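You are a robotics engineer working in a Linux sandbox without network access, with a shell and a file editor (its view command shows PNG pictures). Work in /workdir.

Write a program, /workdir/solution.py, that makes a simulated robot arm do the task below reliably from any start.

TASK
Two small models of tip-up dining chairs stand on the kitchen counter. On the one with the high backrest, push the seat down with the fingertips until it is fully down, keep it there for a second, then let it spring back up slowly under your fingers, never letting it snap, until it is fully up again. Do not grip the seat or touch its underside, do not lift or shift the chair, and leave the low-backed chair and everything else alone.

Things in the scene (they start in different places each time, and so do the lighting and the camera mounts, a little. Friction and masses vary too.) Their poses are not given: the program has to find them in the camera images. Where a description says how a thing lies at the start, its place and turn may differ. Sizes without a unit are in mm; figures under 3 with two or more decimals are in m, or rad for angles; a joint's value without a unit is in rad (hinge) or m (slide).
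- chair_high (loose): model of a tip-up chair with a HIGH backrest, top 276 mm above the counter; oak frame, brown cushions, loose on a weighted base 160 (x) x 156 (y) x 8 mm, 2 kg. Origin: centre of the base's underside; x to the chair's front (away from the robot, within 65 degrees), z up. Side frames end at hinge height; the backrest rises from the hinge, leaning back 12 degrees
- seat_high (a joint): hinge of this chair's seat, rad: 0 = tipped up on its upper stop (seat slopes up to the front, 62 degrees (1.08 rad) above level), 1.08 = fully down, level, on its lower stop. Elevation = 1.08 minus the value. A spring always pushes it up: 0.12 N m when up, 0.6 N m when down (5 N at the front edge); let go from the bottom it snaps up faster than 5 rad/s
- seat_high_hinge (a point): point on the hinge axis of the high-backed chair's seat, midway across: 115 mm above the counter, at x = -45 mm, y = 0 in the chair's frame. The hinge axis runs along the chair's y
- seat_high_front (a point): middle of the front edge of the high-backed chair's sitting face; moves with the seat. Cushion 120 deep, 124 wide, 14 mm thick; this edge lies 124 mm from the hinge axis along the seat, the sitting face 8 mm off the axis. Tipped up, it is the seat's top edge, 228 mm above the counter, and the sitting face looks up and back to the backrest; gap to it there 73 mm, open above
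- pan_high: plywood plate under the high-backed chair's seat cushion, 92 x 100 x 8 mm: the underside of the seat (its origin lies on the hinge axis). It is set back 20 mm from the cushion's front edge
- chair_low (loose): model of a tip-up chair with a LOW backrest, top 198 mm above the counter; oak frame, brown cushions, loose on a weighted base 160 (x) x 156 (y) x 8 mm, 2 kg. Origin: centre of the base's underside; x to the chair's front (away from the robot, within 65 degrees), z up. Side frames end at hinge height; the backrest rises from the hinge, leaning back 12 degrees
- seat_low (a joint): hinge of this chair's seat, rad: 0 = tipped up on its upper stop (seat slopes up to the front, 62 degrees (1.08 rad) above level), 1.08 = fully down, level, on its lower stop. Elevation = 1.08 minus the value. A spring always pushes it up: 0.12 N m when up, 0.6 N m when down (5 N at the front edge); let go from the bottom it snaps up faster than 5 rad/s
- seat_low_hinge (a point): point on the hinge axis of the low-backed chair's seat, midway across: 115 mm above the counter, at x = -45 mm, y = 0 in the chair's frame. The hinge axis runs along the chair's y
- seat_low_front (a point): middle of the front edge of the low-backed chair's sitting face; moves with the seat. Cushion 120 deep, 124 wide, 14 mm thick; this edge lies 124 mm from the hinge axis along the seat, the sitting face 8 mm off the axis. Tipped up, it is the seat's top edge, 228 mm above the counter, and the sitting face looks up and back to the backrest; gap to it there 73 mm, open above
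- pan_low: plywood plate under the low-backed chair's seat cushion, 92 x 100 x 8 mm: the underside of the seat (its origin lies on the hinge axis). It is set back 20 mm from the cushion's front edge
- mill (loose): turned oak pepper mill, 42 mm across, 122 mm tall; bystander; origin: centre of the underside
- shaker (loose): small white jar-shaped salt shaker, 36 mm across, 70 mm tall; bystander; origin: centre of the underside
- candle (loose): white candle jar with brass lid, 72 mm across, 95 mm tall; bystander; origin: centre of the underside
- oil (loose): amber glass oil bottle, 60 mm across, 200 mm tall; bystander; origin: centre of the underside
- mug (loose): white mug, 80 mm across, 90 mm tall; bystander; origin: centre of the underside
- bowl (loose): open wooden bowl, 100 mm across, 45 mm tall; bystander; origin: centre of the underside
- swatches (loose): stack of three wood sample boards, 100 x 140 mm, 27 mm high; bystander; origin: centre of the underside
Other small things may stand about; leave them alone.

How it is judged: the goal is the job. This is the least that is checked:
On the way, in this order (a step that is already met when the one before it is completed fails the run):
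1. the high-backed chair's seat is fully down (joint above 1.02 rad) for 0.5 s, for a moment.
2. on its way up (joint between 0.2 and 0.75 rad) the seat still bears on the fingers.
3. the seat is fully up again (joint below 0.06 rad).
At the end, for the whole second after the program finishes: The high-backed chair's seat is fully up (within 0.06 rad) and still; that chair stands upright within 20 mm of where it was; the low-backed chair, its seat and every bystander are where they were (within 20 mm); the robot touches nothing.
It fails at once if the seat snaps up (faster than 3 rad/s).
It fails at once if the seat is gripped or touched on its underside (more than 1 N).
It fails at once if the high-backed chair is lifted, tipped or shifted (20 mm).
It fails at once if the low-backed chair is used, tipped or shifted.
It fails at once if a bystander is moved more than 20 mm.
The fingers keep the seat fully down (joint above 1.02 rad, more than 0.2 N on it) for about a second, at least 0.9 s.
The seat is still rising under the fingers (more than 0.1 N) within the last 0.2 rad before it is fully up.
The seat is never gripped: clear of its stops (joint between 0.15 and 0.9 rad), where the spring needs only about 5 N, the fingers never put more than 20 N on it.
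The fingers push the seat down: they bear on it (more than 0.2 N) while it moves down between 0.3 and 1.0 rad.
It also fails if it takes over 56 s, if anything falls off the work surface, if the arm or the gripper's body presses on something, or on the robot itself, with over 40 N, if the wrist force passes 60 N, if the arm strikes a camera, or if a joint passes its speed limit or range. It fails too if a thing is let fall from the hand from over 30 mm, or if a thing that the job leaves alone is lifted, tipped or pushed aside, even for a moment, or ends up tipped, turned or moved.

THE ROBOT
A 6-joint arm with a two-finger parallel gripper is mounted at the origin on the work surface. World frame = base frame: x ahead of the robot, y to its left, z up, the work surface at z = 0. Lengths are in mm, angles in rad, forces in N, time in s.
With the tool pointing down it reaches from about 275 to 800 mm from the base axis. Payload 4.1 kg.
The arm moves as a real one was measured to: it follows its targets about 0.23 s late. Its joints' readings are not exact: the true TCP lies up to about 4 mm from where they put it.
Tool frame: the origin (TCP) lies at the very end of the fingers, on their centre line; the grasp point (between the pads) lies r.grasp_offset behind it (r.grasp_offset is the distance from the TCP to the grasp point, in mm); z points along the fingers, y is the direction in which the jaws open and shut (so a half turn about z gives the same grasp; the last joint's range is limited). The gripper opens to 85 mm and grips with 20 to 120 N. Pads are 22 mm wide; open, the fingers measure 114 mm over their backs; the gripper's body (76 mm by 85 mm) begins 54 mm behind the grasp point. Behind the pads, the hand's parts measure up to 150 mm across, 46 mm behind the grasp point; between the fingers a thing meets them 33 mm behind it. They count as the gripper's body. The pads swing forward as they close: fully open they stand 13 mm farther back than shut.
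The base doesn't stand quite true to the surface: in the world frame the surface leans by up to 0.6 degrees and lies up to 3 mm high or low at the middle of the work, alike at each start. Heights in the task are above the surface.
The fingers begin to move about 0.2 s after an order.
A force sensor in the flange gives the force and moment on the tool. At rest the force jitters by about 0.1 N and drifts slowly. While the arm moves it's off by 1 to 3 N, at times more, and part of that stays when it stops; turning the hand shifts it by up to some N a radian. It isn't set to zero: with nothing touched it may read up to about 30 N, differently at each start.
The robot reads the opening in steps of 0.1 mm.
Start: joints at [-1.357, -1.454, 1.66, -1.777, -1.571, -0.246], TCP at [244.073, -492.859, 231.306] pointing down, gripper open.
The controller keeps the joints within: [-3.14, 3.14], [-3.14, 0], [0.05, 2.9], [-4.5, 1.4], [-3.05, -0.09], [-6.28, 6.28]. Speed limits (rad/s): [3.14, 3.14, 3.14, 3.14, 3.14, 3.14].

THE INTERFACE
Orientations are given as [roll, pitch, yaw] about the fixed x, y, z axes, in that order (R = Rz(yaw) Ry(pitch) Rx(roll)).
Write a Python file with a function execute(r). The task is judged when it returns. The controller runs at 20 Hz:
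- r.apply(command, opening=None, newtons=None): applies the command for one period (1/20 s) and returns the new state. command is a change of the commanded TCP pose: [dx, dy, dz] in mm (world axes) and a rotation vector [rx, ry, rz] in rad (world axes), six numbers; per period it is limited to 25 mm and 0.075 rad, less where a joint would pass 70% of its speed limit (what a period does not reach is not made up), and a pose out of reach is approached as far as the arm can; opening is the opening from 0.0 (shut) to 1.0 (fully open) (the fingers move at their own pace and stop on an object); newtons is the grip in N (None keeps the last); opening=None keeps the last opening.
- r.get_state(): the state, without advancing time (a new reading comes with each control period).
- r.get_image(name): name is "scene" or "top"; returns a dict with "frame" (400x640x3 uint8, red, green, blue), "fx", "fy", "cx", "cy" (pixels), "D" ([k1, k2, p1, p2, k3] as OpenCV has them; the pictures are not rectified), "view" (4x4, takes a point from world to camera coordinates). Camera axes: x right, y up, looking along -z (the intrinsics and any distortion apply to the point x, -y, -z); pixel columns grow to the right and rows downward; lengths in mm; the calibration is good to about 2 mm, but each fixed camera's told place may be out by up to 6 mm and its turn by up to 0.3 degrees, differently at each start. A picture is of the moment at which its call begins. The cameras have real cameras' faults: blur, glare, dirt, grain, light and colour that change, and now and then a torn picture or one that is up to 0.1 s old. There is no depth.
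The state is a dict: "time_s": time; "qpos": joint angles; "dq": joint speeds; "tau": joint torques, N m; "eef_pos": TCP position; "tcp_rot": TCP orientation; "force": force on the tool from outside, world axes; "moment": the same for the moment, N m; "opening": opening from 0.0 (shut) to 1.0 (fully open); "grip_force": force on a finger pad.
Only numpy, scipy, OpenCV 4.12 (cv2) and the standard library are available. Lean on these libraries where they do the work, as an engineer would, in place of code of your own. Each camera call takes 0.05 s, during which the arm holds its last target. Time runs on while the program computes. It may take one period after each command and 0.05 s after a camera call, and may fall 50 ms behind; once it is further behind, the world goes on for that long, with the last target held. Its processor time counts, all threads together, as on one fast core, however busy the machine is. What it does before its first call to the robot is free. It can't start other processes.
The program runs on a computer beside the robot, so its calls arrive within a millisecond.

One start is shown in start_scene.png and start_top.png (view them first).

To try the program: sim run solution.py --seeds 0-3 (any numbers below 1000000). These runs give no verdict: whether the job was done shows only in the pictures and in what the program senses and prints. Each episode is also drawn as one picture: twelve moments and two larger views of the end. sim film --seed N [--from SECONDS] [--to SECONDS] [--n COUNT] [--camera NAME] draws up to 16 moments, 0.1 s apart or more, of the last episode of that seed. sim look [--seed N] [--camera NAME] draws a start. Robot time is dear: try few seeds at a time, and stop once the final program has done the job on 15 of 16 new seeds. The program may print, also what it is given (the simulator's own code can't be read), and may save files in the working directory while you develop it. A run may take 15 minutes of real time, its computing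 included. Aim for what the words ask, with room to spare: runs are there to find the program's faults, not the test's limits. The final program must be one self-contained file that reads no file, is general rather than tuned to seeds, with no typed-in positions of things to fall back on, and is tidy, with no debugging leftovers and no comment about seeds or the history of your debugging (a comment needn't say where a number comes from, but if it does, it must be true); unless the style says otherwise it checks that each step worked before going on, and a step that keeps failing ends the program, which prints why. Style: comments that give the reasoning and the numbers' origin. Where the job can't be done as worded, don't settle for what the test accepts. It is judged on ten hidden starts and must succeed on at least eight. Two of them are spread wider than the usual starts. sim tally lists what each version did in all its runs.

View /workdir/start_scene.png

View /workdir/start_top.png

```bash
cd /workdir; ls -la; sim --help; nproc; python3 -c "import scipy,cv2,numpy;print(scipy.__version__,cv2.__version__,numpy.__version__)"
```

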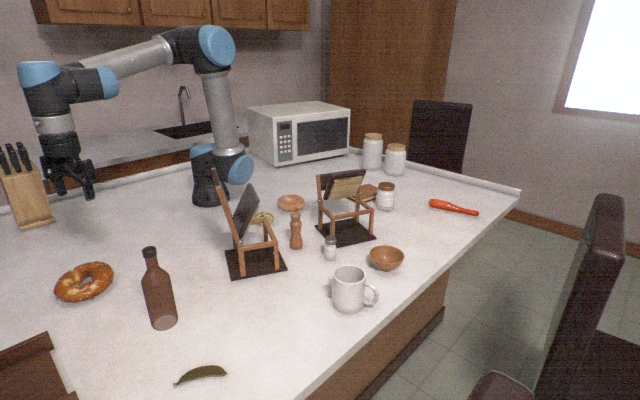

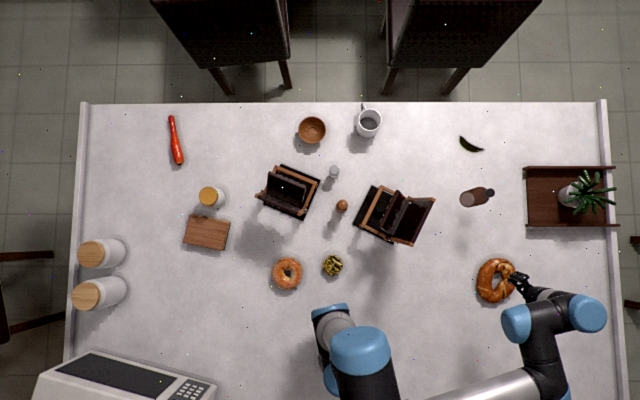

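```text
total 800
drwxr-xr-x  3 agent agent   4096 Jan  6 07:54 .
drwxr-xr-x 23 root  root    4096 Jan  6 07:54 ..
drwxr-xr-x  2 agent agent   4096 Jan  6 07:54 pics
-rw-r--r--  1 agent agent 448487 Jan  1  1970 start_scene.png
-rw-r--r--  1 agent agent 353004 Jan  1  1970 start_top.png
usage: sim [-h] {run,look,film,tally} ...

positional arguments:
  {run,look,film,tally}

options:
  -h, --help            show this help message and exit
4
1.16.1 4.12.0 2.3.5
```

```bash
cd /workdir; sim run --help; sim look --help; sim film --help; mkdir -p data
cat > grab.py <<'E'
import numpy as np, pickle, time
def execute(r):
    s=r.get_state(); print(s, r.grasp_offset, [a for a in dir(r) if a[0]!='_'])
    d={'scene':[],'top':[]}
    for i in range(5):
        for n in d: d[n].append(r.get_image(n))
    for n in d: print({k:v for k,v in d[n][0].items() if k!='frame'})
    pickle.dump(d,open('data/g_%d.pkl'%(time.time_ns()//1000),'wb'))
E
sim run grab.py --seeds 0-1; ls data pics
```

```text
usage: sim run [-h] [--seeds SEEDS] [--film] program

positional arguments:
  program

options:
  -h, --help     show this help message and exit
  --seeds SEEDS
  --film
usage: sim look [-h] [--seed SEED] [--camera CAMERA]

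options:
  -h, --help       show this help message and exit
  --seed SEED
  --camera CAMERA
usage: sim film [-h] [--seed SEED] [--from START] [--to STOP] [--n N]
                [--camera CAMERA]

options:
  -h, --help       show this help message and exit
  --seed SEED
  --from START
  --to STOP
  --n N
  --camera CAMERA
seed 0: ran (1.8 s)
  peaks (forces smoothed over 0.04 s; joint_speed as a share of its limit): {'wrist_N': 0.02, 'joint_speed': 0.0}
  printed:
    {'time_s': 0.0, 'qpos': array([-1.357104, -1.4535  ,  1.660008, -1.777296, -1.5708  , -0.246108]), 'dq': array([ 0.00070101, -0.00067988, -0.00138289, -0.00110857, -0.0012638 ,
            0.00027045]), 'tau': array([-1.68855611e-01, -2.82644739e+01, -2.26654389e+01, -2.52219195e+00,
           -2.22330499e-02,  3.07565139e-03]), 'eef_pos': array([ 244.0702752 , -492.85588782,  231.30185795]), 'tcp_rot': array([ 3.14159112e+00,  8.97079868e-06, -1.11099600e+00]), 'force': array([  4.119795  ,   7.64997617, -12.79659652]), 'moment': array([ 0.23947539, -0.0230829 ,  0.06483418]), 'grip_force': 0.0, 'opening': 0.9996955503512881} 18.700000000000003 ['PlanningError', 'apply', 'get_image', 'get_state', 'grasp_offset']
    {'fx': 360.275, 'fy': 359.83333333333337, 'cx': 318.41666666666663, 'cy': 201.28333333333333, 'D': array([-5.351e-02,  6.217e-02,  3.000e-05,  8.800e-04, -2.040e-02]), 'view': array([[ 7.19816347e-01,  6.94120774e-01,  7.79593097e-03,
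            -4.28274737e+02],
           [-3.07241202e-01,  3.08504018e-01,  9.00237810e-01,
             9.03165157e+00],
           [ 6.22468690e-01, -6.50401124e-01,  4.35328736e-01,
            -1.48140204e+03],
           [ 0.00000000e+00,  0.00000000e+00,  0.00000000e+00,
             1.00000000e+00]])}
    {'fx': 391.42, 'fy': 390.97, 'cx': 319.06, 'cy': 198.53, 'D': array([-0.05472,  0.0615 ,  0.0004 ,  0.00075, -0.02051]), 'view': array([[-7.35282181e-03, -9.99971721e-01,  1.57909179e-03,
             5.55556593e+01],
           [ 9.93458135e-01, -7.12494604e-03,  1.13974427e-01,
            -5.53990390e+02],
           [-1.13959953e-01,  2.40679524e-03,  9.93482429e-01,
            -1.31148791e+03],
           [ 0.00000000e+00,  0.00000000e+00,  0.00000000e+00,
             1.00000000e+00]])}
seed 1: ran (1.8 s)
  peaks (forces smoothed over 0.04 s; joint_speed as a share of its limit): {'wrist_N': 0.02, 'joint_speed': 0.0}
  printed:
    {'time_s': 0.0, 'qpos': array([-1.357104, -1.4535  ,  1.659996, -1.777296, -1.5708  , -0.246096]), 'dq': array([-0.00042961,  0.00011712, -0.00114175, -0.00049616,  0.00188235,
            0.00169703]), 'tau': array([-1.67173912e-01, -2.82746431e+01, -2.26616007e+01, -2.52104027e+00,
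           -1.36634882e-02,  7.19535297e-03]), 'eef_pos': array([ 244.0711755 , -492.86003656,  231.307662  ]), 'tcp_rot': array([ 3.14158820e+00, -2.66767054e-06, -1.11100800e+00]), 'force': array([ 1.06509188, -7.48421823, -3.3049362 ]), 'moment': array([0.0305846, 0.0135876, 0.0018022]), 'grip_force': 0.0, 'opening': 0.9996955503512881} 18.700000000000003 ['PlanningError', 'apply', 'get_image', 'get_state', 'grasp_offset']
    {'fx': 360.275, 'fy': 359.83333333333337, 'cx': 318.41666666666663, 'cy': 201.28333333333333, 'D': array([-5.351e-02,  6.217e-02,  3.000e-05,  8.800e-04, -2.040e-02]), 'view': array([[ 7.29321628e-01,  6.84058354e-01,  1.24149473e-02,
            -4.35566975e+02],
           [-2.85183703e-01,  2.87459433e-01,  9.14350770e-01,
             1.52532887e-01],
           [ 6.21900489e-01, -6.70396333e-01,  4.04732676e-01,
            -1.47762334e+03],
           [ 0.00000000e+00,  0.00000000e+00,  0.00000000e+00,
             1.00000000e+00]])}
    {'fx': 391.42, 'fy': 390.97, 'cx': 319.06, 'cy': 198.53, 'D': array([-0.05472,  0.0615 ,  0.0004 ,  0.00075, -0.02051]), 'view': array([[-2.03897756e-02, -9.99789094e-01, -2.45453733e-03,
             7.62117286e+01],
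           [ 9.92364199e-01, -2.05369366e-02,  1.21620441e-01,
            -5.47266678e+02],
           [-1.21645199e-01,  4.40185271e-05,  9.92573646e-01,
            -1.33070981e+03],
           [ 0.00000000e+00,  0.00000000e+00,  0.00000000e+00,
             1.00000000e+00]])}
2 run
data:
g_1799222168705806.pkl
g_1799222169047348.pkl

pics:
```

```bash
cd /workdir; sed -i 's/; print(s.*//; /print({k/d' grab.py; sim run grab.py --seeds 2-15 | grep -c ran; i=0; for f in $(ls -tr data/g_*); do mv $f data/s$i.pkl; i=$((i+1)); done; ls data
cat > v.py <<'E'
import pickle,numpy as np,cv2,sys
def proj(c,P):
    V=c['view'];p=(np.asarray(P,float)@V[:3,:3].T+V[:3,3])*[1,-1,-1]
    K=np.array([[c['fx'],0,c['cx']],[0,c['fy'],c['cy']],[0,0,1]])
    return cv2.projectPoints(p.reshape(-1,3),np.zeros(3),np.zeros(3),K,c['D'])[0].reshape(-1,2)
for n in ['scene','top']:
  T=[]
  for i in range(16):
    d=pickle.load(open(f'data/s{i}.pkl','rb'))[n]
    im=np.median([x['frame'] for x in d],0).astype(np.uint8)
    u,v=proj(d[0],[[540,0,80]])[0].astype(int)
    t=cv2.resize(im[v-90:v+90,u-130:u+130,::-1],None,fx=1.9,fy=1.9,interpolation=cv2.INTER_CUBIC);cv2.putText(t,str(i),(5,20),0,.7,(0,0,255),2);T.append(t)
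  cv2.imwrite(f'pics/all_{n}.png',np.vstack([np.hstack(T[i:i+4]) for i in range(0,16,4)]))
E
python3 v.py
```

View /workdir/pics/all_scene.png

View /workdir/pics/all_top.png

```text
14
s0.pkl
s1.pkl
s10.pkl
s11.pkl
s12.pkl
s13.pkl
s14.pkl
s15.pkl
s2.pkl
s3.pkl
s4.pkl
s5.pkl
s6.pkl
s7.pkl
s8.pkl
s9.pkl
```

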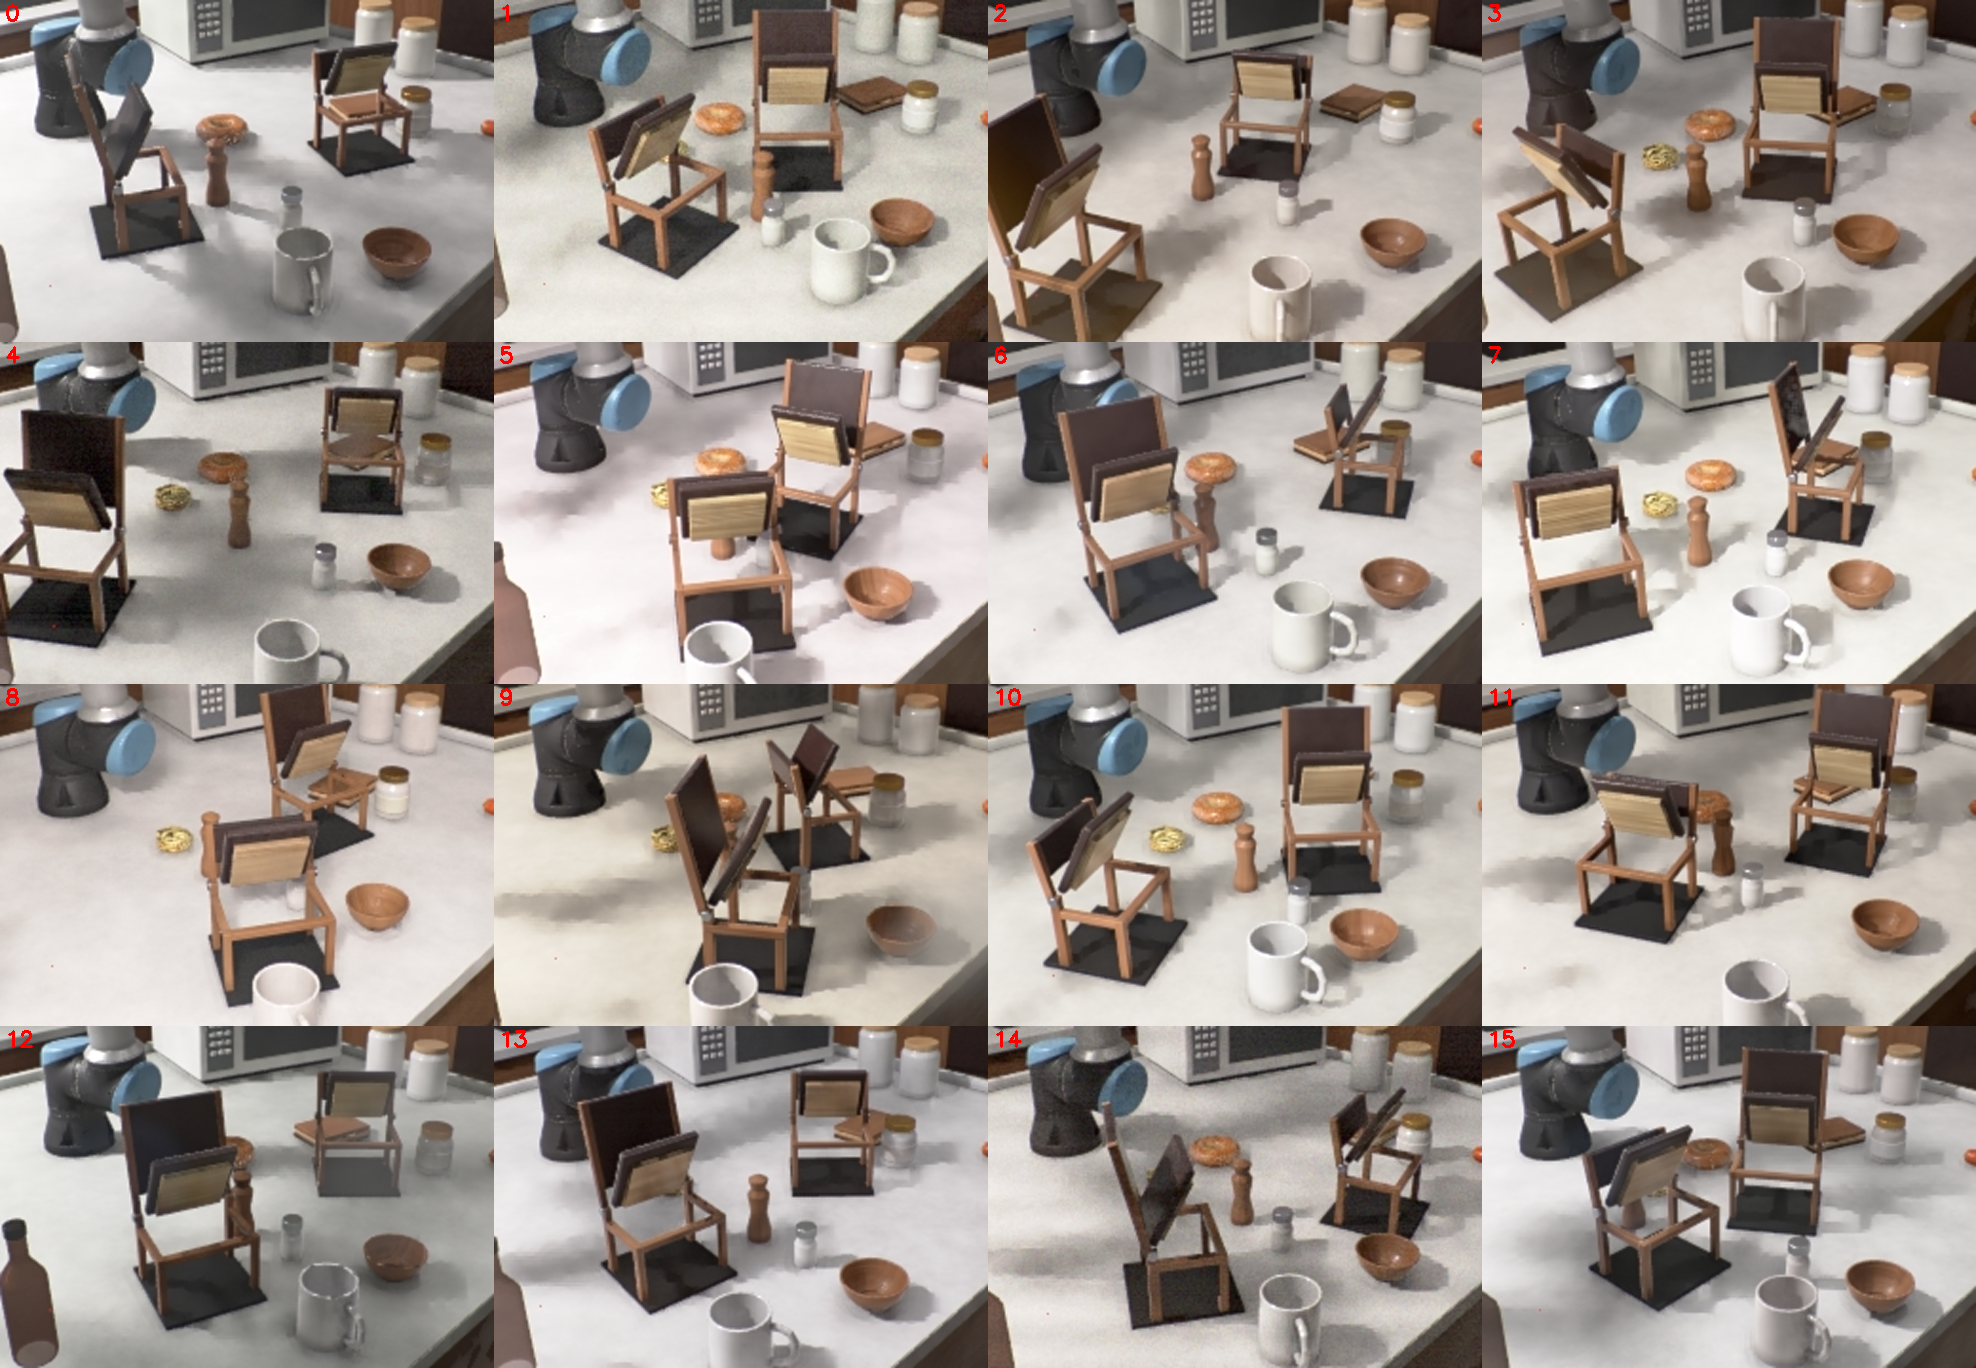

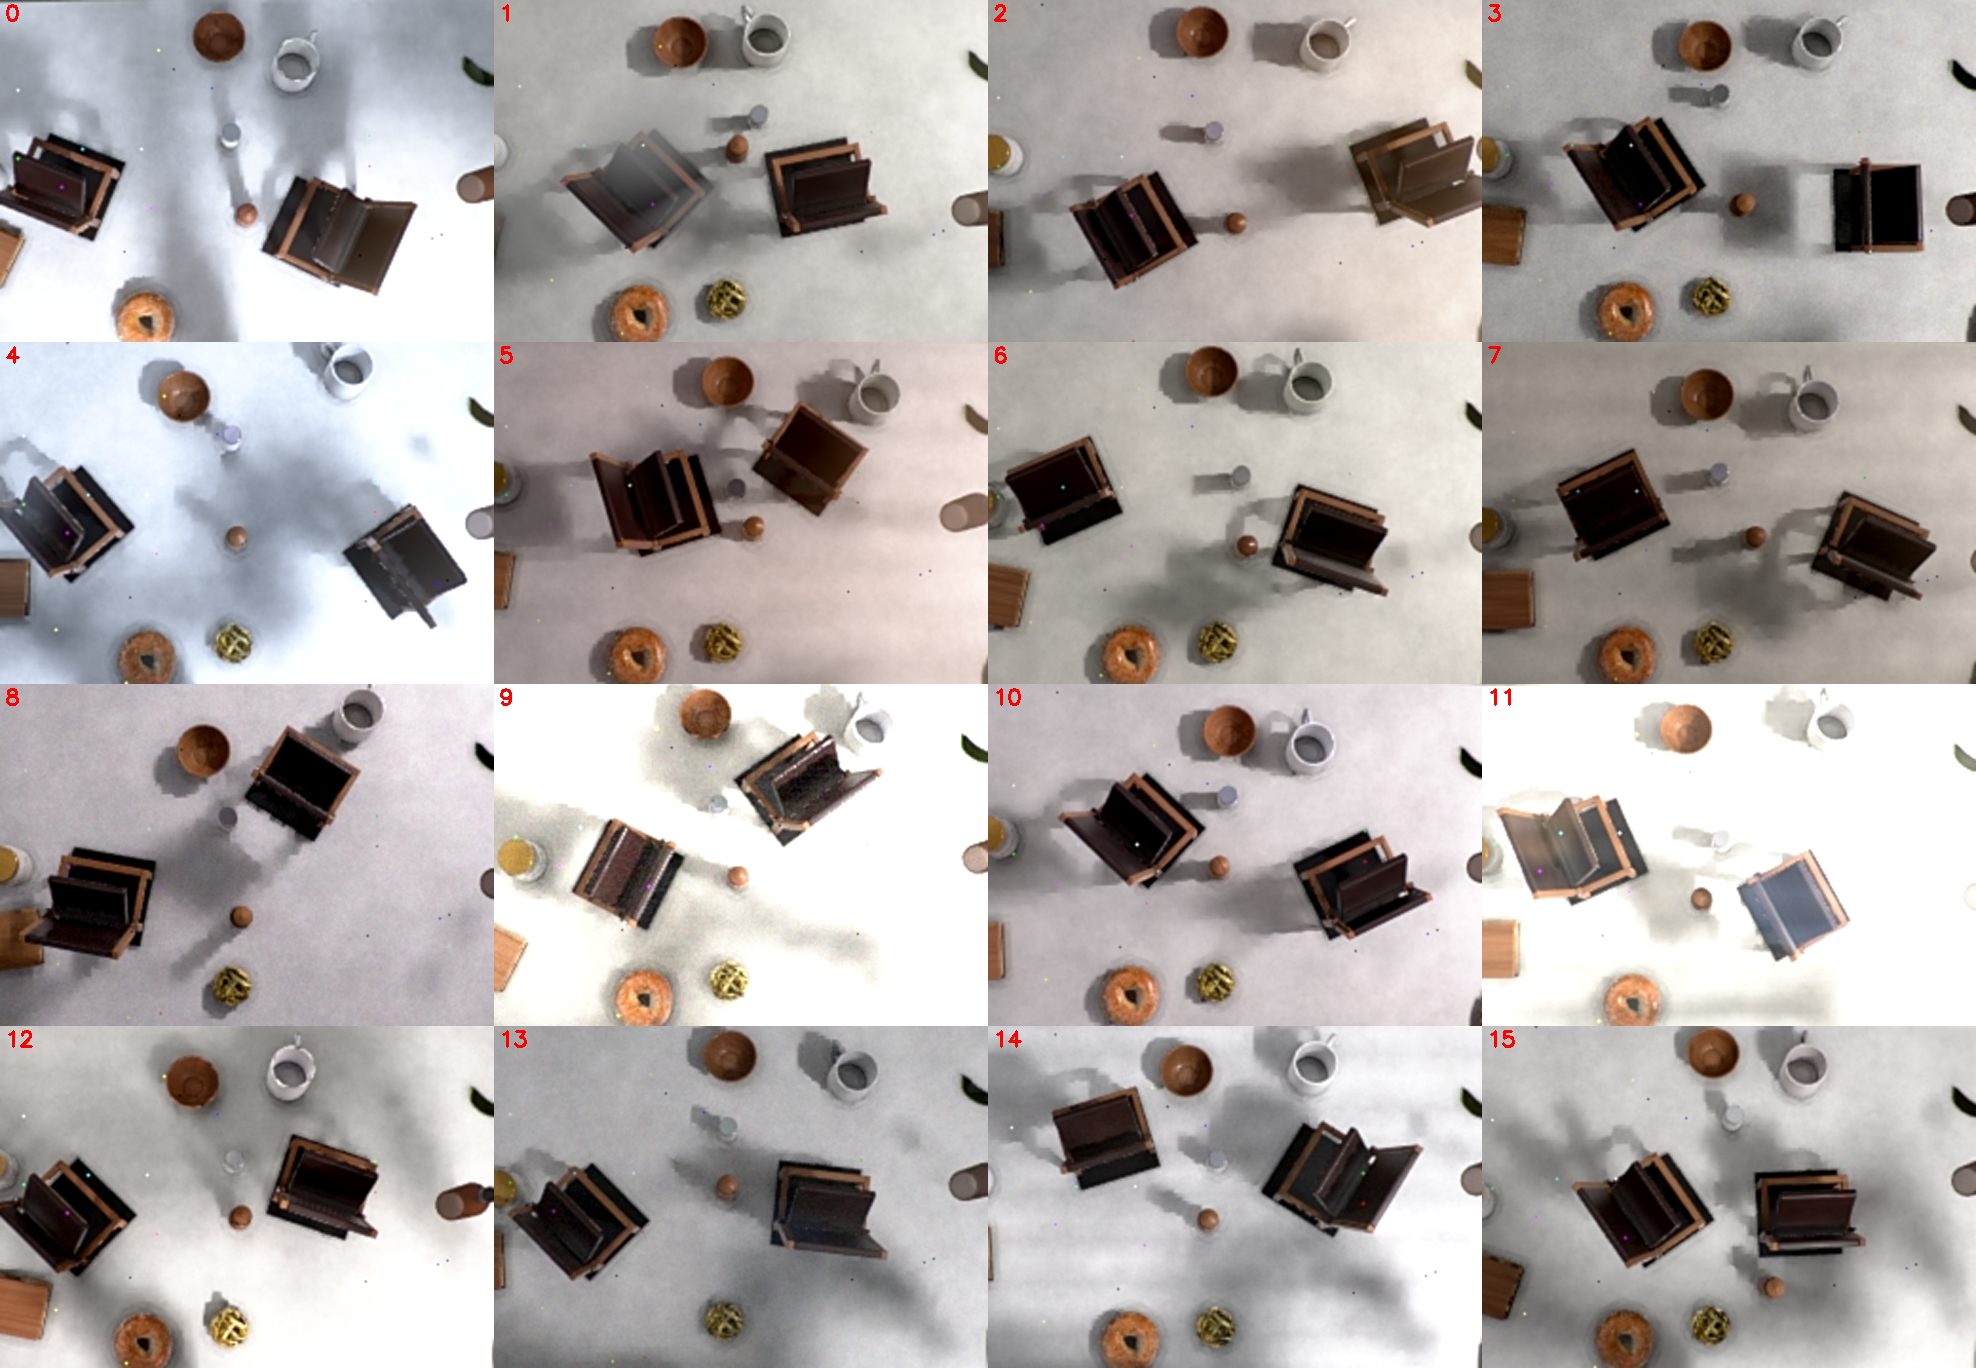

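```bash
cd /workdir; cat > v2.py <<'E'
import pickle,numpy as np,cv2,sys
T=[]
for i,(u,v) in [(9,(290,240)),(6,(262,225)),(14,(270,230)),(13,(262,225)),(4,(225,235)),(2,(230,250))]:
    d=pickle.load(open(f'data/s{i}.pkl','rb'))['scene']
    im=np.mean([x['frame'] for x in d],0)
    im=(255*(im/255)**.7).astype(np.uint8)
    T.append(cv2.resize(im[v-80:v+80,u-60:u+60,::-1],None,fx=5,fy=5,interpolation=cv2.INTER_CUBIC))
cv2.imwrite('pics/z.png',np.vstack([np.hstack(T[:3]),np.hstack(T[3:])]))
E
python3 v2.py
```

View /workdir/pics/z.png

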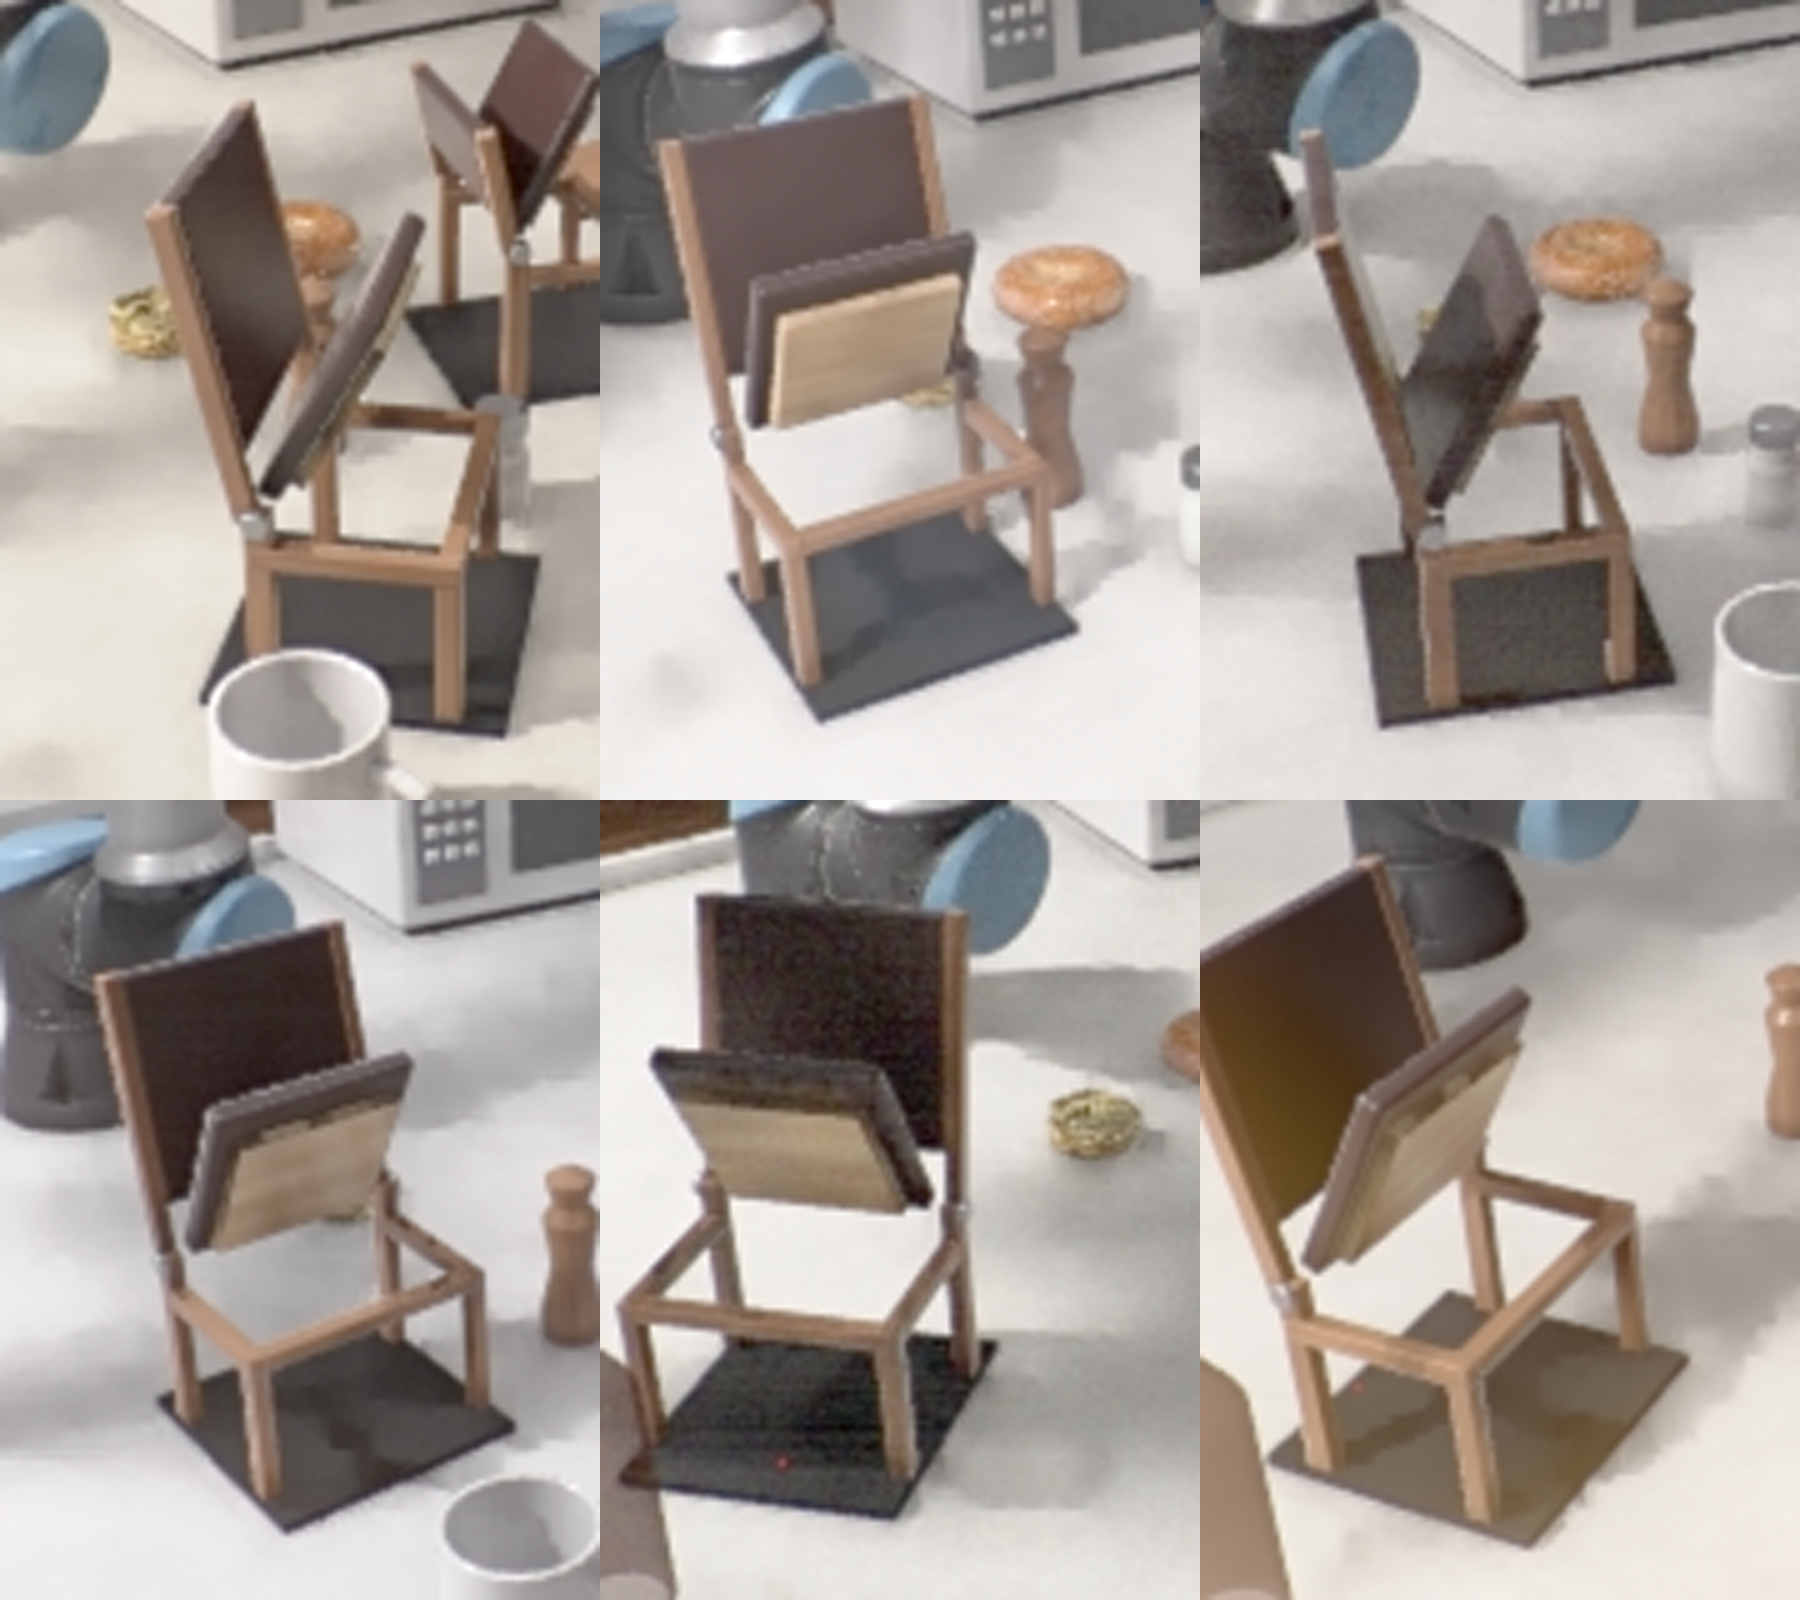

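```bash
cd /workdir; cat > vis.py <<'E'
import itertools
import cv2
import numpy as np
from scipy import ndimage
from scipy.spatial.transform import Rotation
HINGE=np.array([-45.,0,115]); SEAT_UP=1.08; BACK_LEAN=np.radians(12)
BACK_TOP={'high':276.,'low':198.}
D=dict(ly=70,lw=10,ll=14,fx=55,rx=-45,rt=100,rh=12,pt=10,po=0,cb=25,ct=10,co=0,top=0,fw=10,cw=65)
COUNTER,BLACK,OAK,BROWN,PLY=np.array([(200,200,200),(35,35,35),(135,90,60),(50,35,35),(160,130,90)],np.float32)
def rot(axis,a): return Rotation.from_euler(axis,a).as_matrix()
def chair_boxes(kind):
    d=D; level=(np.eye(3),np.zeros(3)); seat=(rot('y',-SEAT_UP),HINGE); back=(rot('y',-BACK_LEAN),HINGE)
    L=(BACK_TOP[kind]-HINGE[2])/np.cos(BACK_LEAN)+d['top']
    B=[(level,(-80,80),(-78,78),(0,8),BLACK),(seat,(4,124),(-62,62),(-6,8),BROWN),(seat,(12,104),(-50,50),(-14,-6),PLY),
       (back,(d['co']-d['ct'],d['co']),(-d['cw'],d['cw']),(d['cb'],L),BROWN),
       (level,(d['fx']-d['fw']/2,d['fx']+d['fw']/2),(-d['ly'],d['ly']),(d['rt']-d['rh'],d['rt']),OAK)]
    for s in(-1,1):
        y=(s*d['ly']-d['lw']/2,s*d['ly']+d['lw']/2)
        B+=[(level,(d['fx']-d['ll']/2,d['fx']+d['ll']/2),y,(8,d['rt']),OAK),(level,(d['rx']-d['ll']/2,d['rx']+d['ll']/2),y,(8,115),OAK),
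            (level,(d['rx'],d['fx']),y,(d['rt']-d['rh'],d['rt']),OAK),(back,(d['po']-d['pt'],d['po']),y,(0,L),OAK)]
    return B
def edge_field(rgb):
    r,g,b=cv2.split(cv2.GaussianBlur(rgb,(0,0),0.7))
    out=[]
    for ch,soft in(((r+g+b)/3,12.),(r-b,8.)):
        gx,gy=cv2.Sobel(ch,-1,1,0,scale=1/8),cv2.Sobel(ch,-1,0,1,scale=1/8)
        n=np.sqrt(gx*gx+gy*gy+soft**2); out+=[gx/n,gy/n]
    return cv2.merge(out)
class View:
    def __init__(s,shots):
        c=shots[0]
        s.K=np.array([[c['fx'],0,c['cx']],[0,c['fy'],c['cy']],[0,0,1]])
        V=np.diag([1.,-1,-1])@np.asarray(c['view'])[:3]
        s.P=s.K@V; s.centre=-V[:,:3].T@V[:,3]; s.back=np.linalg.inv(s.P[:,:3])
        im=np.median([x['frame'] for x in shots],0).astype(np.float32)
        im=cv2.undistort(im,s.K,np.asarray(c['D']))
        gx,gy=np.mgrid[300:800:10,-400:400:10]
        u,v=s.project(np.c_[gx.ravel(),gy.ravel(),0*gx.ravel()]).round().astype(int).T
        s.rgb=im*(COUNTER/np.median(im[v.clip(0,399),u.clip(0,639)],0)).astype(np.float32)
        s.edges=edge_field(s.rgb)
    def project(s,p):
        q=np.asarray(p,float)@s.P[:,:3].T+s.P[:,3]; return q[...,:2]/q[...,2:]
    def render(s,kind,pose,fine=2):
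        Rz=rot('z',pose[2]); o=np.array([pose[0],pose[1],0])
        boxes=[]
        for (R,t),*ext,col in chair_boxes(kind):
            R,t=Rz@R,Rz@t+o
            boxes.append((R,t,np.array(ext,float),col,s.project(np.array(list(itertools.product(*ext)))@R.T+t)))
        allp=np.vstack([b[4] for b in boxes]); lo=np.floor(allp.min(0)).astype(int)-4; w,h=(np.ceil(allp.max(0)).astype(int)+5-lo)*fine
        img=np.empty((h,w,3),np.float32); img[:]=COUNTER; depth=np.full((h,w),np.inf,np.float32)
        us=(lo[0]+(np.arange(w)+.5)/fine-.5).astype(np.float32); vs=(lo[1]+(np.arange(h)+.5)/fine-.5).astype(np.float32)
        for R,t,ext,col,px in boxes:
            (u0,v0),(u1,v1)=((px.min(0)-lo)*fine).astype(int),((px.max(0)-lo+1)*fine).astype(int)
            M=(R.T@s.back).astype(np.float32)[:,:,None,None]; e=(ext-(R.T@(s.centre-t))[:,None]).astype(np.float32)[:,:,None,None]
            ray=M[:,0]*us[u0:u1]+M[:,1]*vs[v0:v1,None]+M[:,2]
            with np.errstate(divide='ignore'): a,b=e[:,0]/ray,e[:,1]/ray
            near,far=np.minimum(a,b).max(0),np.maximum(a,b).min(0)
            hit=(near<far)&(near<depth[v0:v1,u0:u1])
            depth[v0:v1,u0:u1][hit]=near[hit]; img[v0:v1,u0:u1][hit]=col
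        return cv2.resize(img,(w//fine,h//fine),interpolation=cv2.INTER_AREA),lo
    def match(s,kind,pose,reach,fine=2):
        img,lo=s.render(kind,pose,fine); T=edge_field(img); h,w=T.shape[:2]
        A=np.float32([[1,0,reach-lo[0]],[0,1,reach-lo[1]]])
        win=cv2.warpAffine(s.edges,A,(w+2*reach,h+2*reach),flags=cv2.INTER_NEAREST)
        return cv2.matchTemplate(win,T,cv2.TM_CCORR)/np.linalg.norm(T), np.linalg.norm(T)
def candidates(top,n=4):
    step=5; X,Y=np.mgrid[150:1000:step,-600:600:step]
    uv=top.project(np.dstack([X,Y,0*X+70])).astype(np.float32)
    g=cv2.remap(top.rgb[...,2],uv,None,cv2.INTER_LINEAR,borderMode=cv2.BORDER_REPLICATE)
    dark=np.clip((160-g)/80,0,1)
    blob=ndimage.gaussian_filter(dark,40/step)-ndimage.gaussian_filter(dark,100/step)
    rad=np.hypot(X,Y)
    pk=(blob==ndimage.maximum_filter(blob,100//step))&(rad>275)&(rad<900)
    idx=np.argsort(-blob[pk])[:n]
    return np.c_[X[pk],Y[pk]][idx].astype(float),blob[pk][idx]
def coarse(views,kind,xy):
    off=np.mgrid[-60:61:3,-60:61:3].reshape(2,-1).T; pts=np.c_[xy+off,np.full(len(off),100)]
    best=(-np.inf,None); reach=26
    for yaw in np.arctan2(xy[1],xy[0])+np.radians(np.arange(-90,91,10)):
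        tot=0
        for v in views:
            m=cv2.dilate(v.match(kind,(*xy,yaw),reach,1)[0],np.ones((3,3)))
            d=v.project(pts)-v.project([*xy,100])+reach
            tot=tot+ndimage.map_coordinates(m,d.T[::-1],order=1)
        i=tot.argmax()
        if tot[i]>best[0]: best=(tot[i],np.array([*pts[i,:2],yaw]))
    return best
def peak(m):
    k=8; big=cv2.resize(m,None,fx=k,fy=k,interpolation=cv2.INTER_CUBIC); _,val,_,loc=cv2.minMaxLoc(big)
    return val,(np.array(loc)+.5)/k-.5-m.shape[0]//2
def refine(views,kind,pose):
    pose=np.array(pose)
    for span in(9,3):
        turns=np.radians(np.linspace(-span,span,7))
        sc=[sum(peak(v.match(kind,pose+[0,0,t],5)[0])[0] for v in views) for t in turns]
        i=np.clip(np.argmax(sc),2,4); c=np.polyfit(turns[i-2:i+3],sc[i-2:i+3],2)
        tt=np.linspace(turns[0],turns[-1],61); pose[2]+=tt[np.polyval(c,tt).argmax()]
        J,e,q=[],[],[]; mid=np.array([*pose[:2],100])
        for v in views:
            m,n=v.match(kind,pose,5); val,sh=peak(m); q.append((val,val/n)); e.append(sh)
            J.append((v.project(mid+np.eye(3)[:2])-v.project(mid)).T)
        J,e=np.vstack(J),np.hstack(e); d=np.linalg.lstsq(J,e,rcond=None)[0]; pose[:2]+=d
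    return pose,np.array(q),e-J@d
E
cat > t1.py <<'E'
from vis import *
import pickle,time,sys,glob
cv2.setNumThreads(1)
res={}
for i in range(16):
    d=pickle.load(open(f'data/s{i}.pkl','rb')); t=time.process_time()
    V=[View(d['top']),View(d['scene'])]
    C,b=candidates(V[0]); print(i,C.tolist(),b.round(2))
    S=[{k:coarse(V,k,c) for k in BACK_TOP} for c in C]
    print('   ',[(round(s['high'][0],1),round(s['low'][0],1)) for s in S])
    a,b=max(itertools.permutations(S,2),key=lambda p:p[0]['high'][0]+p[1]['low'][0])
    res[i]={}
    for k,s in(('high',a),('low',b)):
        p,q,e=refine(V,k,s[k][1]); res[i][k]=p; print('   ',k,p[:2].round(),np.degrees(p[2]).round(1),'rel',np.degrees(p[2]-np.arctan2(p[1],p[0])).round(),'r',np.hypot(*p[:2]).round(),q.round(2).ravel(),e.round(1))
    print('   t',time.process_time()-t)
pickle.dump(res,open('res.pkl','wb'))
E
OMP_NUM_THREADS=1 python3 t1.py | sed 's/np.float32//g;s/np.float64//g'
```

```text
0 [[425.0, -165.0], [530.0, 320.0], [425.0, 485.0], [275.0, -505.0]] [0.52 0.51 0.4  0.36]
    [((48.4), (48.0)), ((48.1), (59.3)), ((12.6), (13.6)), ((19.0), (17.9))]
    high [ 434. -135.] 63.3 rel 81.0 r 455.0 [33.11  0.74 33.09  0.6 ] [-0.8  0.5 -0.2  1.6]
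    low [524. 327.] -23.5 rel -55.0 r 618.0 [37.02  0.88 34.11  0.65] [-0.4  0.1 -0.3  1. ]
   t 1.804124878
1 [[515.0, -140.0], [490.0, 190.0], [425.0, 490.0], [265.0, -495.0]] [0.54 0.45 0.44 0.43]
    [((52.7), (61.8)), ((48.0), (42.7)), ((14.4), (14.1)), ((17.2), (18.6))]
    high [512. 163.] -44.7 rel -62.0 r 538.0 [28.58  0.66 42.27  0.76] [ 0.4 -1.3 -0.7 -2.8]
    low [ 510. -133.] 10.1 rel 25.0 r 527.0 [36.26  0.89 50.03  0.82] [ 0.3 -1.7 -0.8 -2.6]
   t 1.771891964
2 [[440.0, 175.0], [545.0, -315.0], [400.0, 465.0], [790.0, 80.0]] [0.53 0.5  0.47 0.36]
    [((63.7), (73.6)), ((82.3), (71.6)), ((14.7), (15.0)), ((10.1), (9.3))]
    high [ 555. -314.] 21.7 rel 51.0 r 638.0 [33.33  0.72 53.87  0.76] [ 0.9  0.1  0.5 -0.5]
    low [437. 175.] -58.0 rel -80.0 r 471.0 [35.79  0.9  40.97  0.8 ] [0.  0.2 0.1 0.2]
   t 1.752117665
3 [[485.0, -265.0], [540.0, 165.0], [440.0, 440.0], [270.0, -500.0]] [0.54 0.48 0.45 0.42]
    [((70.5), (75.0)), ((72.3), (63.0)), ((14.9), (14.8)), ((18.6), (19.7))]
    high [538. 151.] -55.8 rel -71.0 r 559.0 [39.13  0.93 43.55  0.77] [ 0.2 -0.8 -0.5 -1.4]
    low [ 479. -278.] -89.1 rel -59.0 r 553.0 [31.16  0.9  47.97  0.75] [ 0.5 -0.8 -0.2 -1.4]
   t 1.7130316959999998
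4 [[450.0, -275.0], [535.0, 310.0], [410.0, 460.0], [280.0, 185.0]] [0.56 0.48 0.43 0.41]
    [((70.5), (63.5)), ((55.8), (67.2)), ((13.0), (13.1)), ((13.2), (13.1))]
    high [ 455. -288.] -54.6 rel -22.0 r 538.0 [24.42  0.64 56.68  0.85] [-0.3 -0.5 -0.5 -0.4]
    low [531. 317.] -49.2 rel -80.0 r 619.0 [35.64  0.82 34.19  0.69] [-0.2 -0.5 -0.5 -0.3]
   t 1.6124824610000008
5 [[640.0, -125.0], [560.0, 155.0], [425.0, 480.0], [285.0, 200.0]] [0.48 0.46 0.4  0.39]
    [((50.9), (57.0)), ((66.3), (58.8)), ((10.0), (11.2)), ((9.3), (9.4))]
    high [560. 137.] -71.5 rel -85.0 r 576.0 [37.44  0.87 40.2   0.68] [-0.  -1.1 -0.8 -1.5]
    low [ 646. -125.] -35.7 rel -25.0 r 658.0 [28.47  0.78 42.13  0.72] [ 0.  -1.3 -0.7 -1.4]
   t 1.5901207730000007
6 [[505.0, -165.0], [575.0, 300.0], [385.0, 445.0], [265.0, -500.0]] [0.54 0.5  0.45 0.43]
    [((75.8), (66.1)), ((52.0), (55.1)), ((14.7), (14.2)), ((17.2), (18.6))]
    high [ 505. -163.] -17.7 rel 0.0 r 531.0 [33.33  0.84 48.41  0.75] [ 1.1 -0.9  0.  -2.3]
    low [582. 311.] 24.7 rel -3.0 r 660.0 [30.44  0.81 32.88  0.64] [ 0.7 -0.   0.4 -1.7]
   t 1.669796624
7 [[485.0, -255.0], [555.0, 210.0], [385.0, 425.0], [260.0, -500.0]] [0.55 0.51 0.47 0.44]
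    [((60.2), (66.2)), ((60.2), (55.4)), ((14.2), (15.0)), ((16.4), (15.3))]
    high [562. 212.] 27.2 rel 7.0 r 601.0 [32.14  0.86 37.9   0.67] [0.2 1.  0.9 1.2]
    low [ 497. -254.] -22.4 rel 5.0 r 558.0 [33.45  0.85 48.77  0.83] [0.7 0.9 0.9 0.6]
   t 1.7214900429999993
8 [[670.0, -100.0], [260.0, -505.0], [465.0, 255.0], [380.0, 445.0]] [0.49 0.44 0.44 0.37]
    [((61.6), (67.3)), ((17.0), (18.3)), ((67.2), (60.3)), ((11.1), (10.8))]
    high [469. 259.] -9.9 rel -39.0 r 536.0 [35.77  0.82 34.75  0.62] [ 0.4  0.1  0.4 -0.7]
    low [682. -97.] -32.3 rel -24.0 r 689.0 [32.42  0.88 45.11  0.75] [ 0.8 -0.2  0.4 -1. ]
   t 1.646428696000001
9 [[520.0, 205.0], [665.0, -100.0], [385.0, 475.0], [295.0, 180.0]] [0.51 0.5  0.41 0.36]
    [((56.8), (62.7)), ((61.5), (57.8)), ((10.0), (10.6)), ((11.0), (11.3))]
    high [665. -99.] 34.1 rel 43.0 r 673.0 [30.8   0.74 44.56  0.67] [-0.1 -2.1 -1.2 -2.1]
    low [516. 210.] 61.4 rel 39.0 r 557.0 [29.53  0.8  37.45  0.74] [-0.2 -1.3 -1.  -1.8]
   t 1.5615414110000003
10 [[495.0, -215.0], [585.0, 175.0], [355.0, 485.0], [265.0, -495.0]] [0.53 0.5  0.45 0.43]
    [((74.2), (83.9)), ((78.1), (66.3)), ((15.7), (15.3)), ((16.7), (17.6))]
    high [592. 170.] -42.1 rel -58.0 r 616.0 [37.8   0.9  47.56  0.83] [ 1.   0.5  1.  -1.2]
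    low [ 499. -212.] 26.4 rel 49.0 r 542.0 [36.34  0.85 51.21  0.81] [ 1.   0.3  0.8 -0.5]
   t 1.5376782429999984
11 [[555.0, 275.0], [375.0, 460.0], [450.0, -105.0], [280.0, 180.0]] [0.49 0.41 0.39 0.36]
    [((69.9), (61.4)), ((13.3), (13.4)), ((65.0), (72.4)), ((9.0), (10.0))]
    high [559. 258.] -66.2 rel -91.0 r 615.0 [38.67  0.86 41.25  0.73] [-0.3 -0.2 -0.3  0.2]
    low [ 456. -117.] -61.7 rel -47.0 r 471.0 [28.68  0.77 47.22  0.8 ] [-0.5 -0.1 -0.4  0.3]
   t 1.4985336919999988
12 [[565.0, -130.0], [515.0, 310.0], [355.0, 430.0], [280.0, 180.0]] [0.55 0.47 0.43 0.4 ]
    [((64.6), (58.0)), ((40.6), (51.7)), ((11.9), (11.8)), ((12.8), (13.0))]
    high [ 571. -136.] -19.0 rel -6.0 r 587.0 [32.2   0.84 46.35  0.72] [-0.8  0.6 -0.2  1.4]
    low [512. 315.] -44.0 rel -76.0 r 601.0 [36.8   0.85 29.06  0.58] [-0.5  0.3 -0.1  1.6]
   t 1.5226676609999998
13 [[520.0, -145.0], [505.0, 275.0], [430.0, 500.0], [285.0, -505.0]] [0.51 0.5  0.34 0.33]
    [((71.1), (62.0)), ((50.0), (59.6)), ((9.2), (9.0)), ((18.6), (19.8))]
    high [ 523. -144.] -7.9 rel 8.0 r 543.0 [30.36  0.75 46.17  0.72] [-0.9 -1.2 -1.3 -0.7]
    low [501. 279.] -45.4 rel -75.0 r 573.0 [34.92  0.83 35.15  0.71] [-0.7 -1.1 -1.5 -0.4]
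   t 1.598271687999997
14 [[640.0, 240.0], [575.0, -175.0], [430.0, 505.0], [275.0, 190.0]] [0.53 0.51 0.42 0.41]
    [((56.9), (61.8)), ((67.6), (63.6)), ((10.8), (11.0)), ((10.3), (9.4))]
    high [ 583. -157.] 59.9 rel 75.0 r 604.0 [34.72  0.76 43.88  0.75] [-0.  -0.6 -0.4 -0.6]
    low [652. 239.] 18.1 rel -2.0 r 695.0 [29.54  0.81 38.31  0.7 ] [ 0.2 -0.7 -0.3 -1.3]
   t 1.652469141000001
15 [[520.0, -140.0], [520.0, 150.0], [385.0, 445.0], [280.0, 180.0]] [0.52 0.52 0.51 0.4 ]
    [((60.1), (70.1)), ((77.0), (66.8)), ((15.8), (16.4)), ((11.7), (12.0))]
    high [521. 136.] -54.2 rel -69.0 r 539.0 [38.77  0.93 42.87  0.76] [-0.  -0.1 -0.1 -0.1]
    low [ 518. -132.] 2.9 rel 17.0 r 535.0 [32.66  0.82 42.27  0.7 ] [-0.2 -0.2 -0.3 -0.1]
   t 1.653109900999997
```

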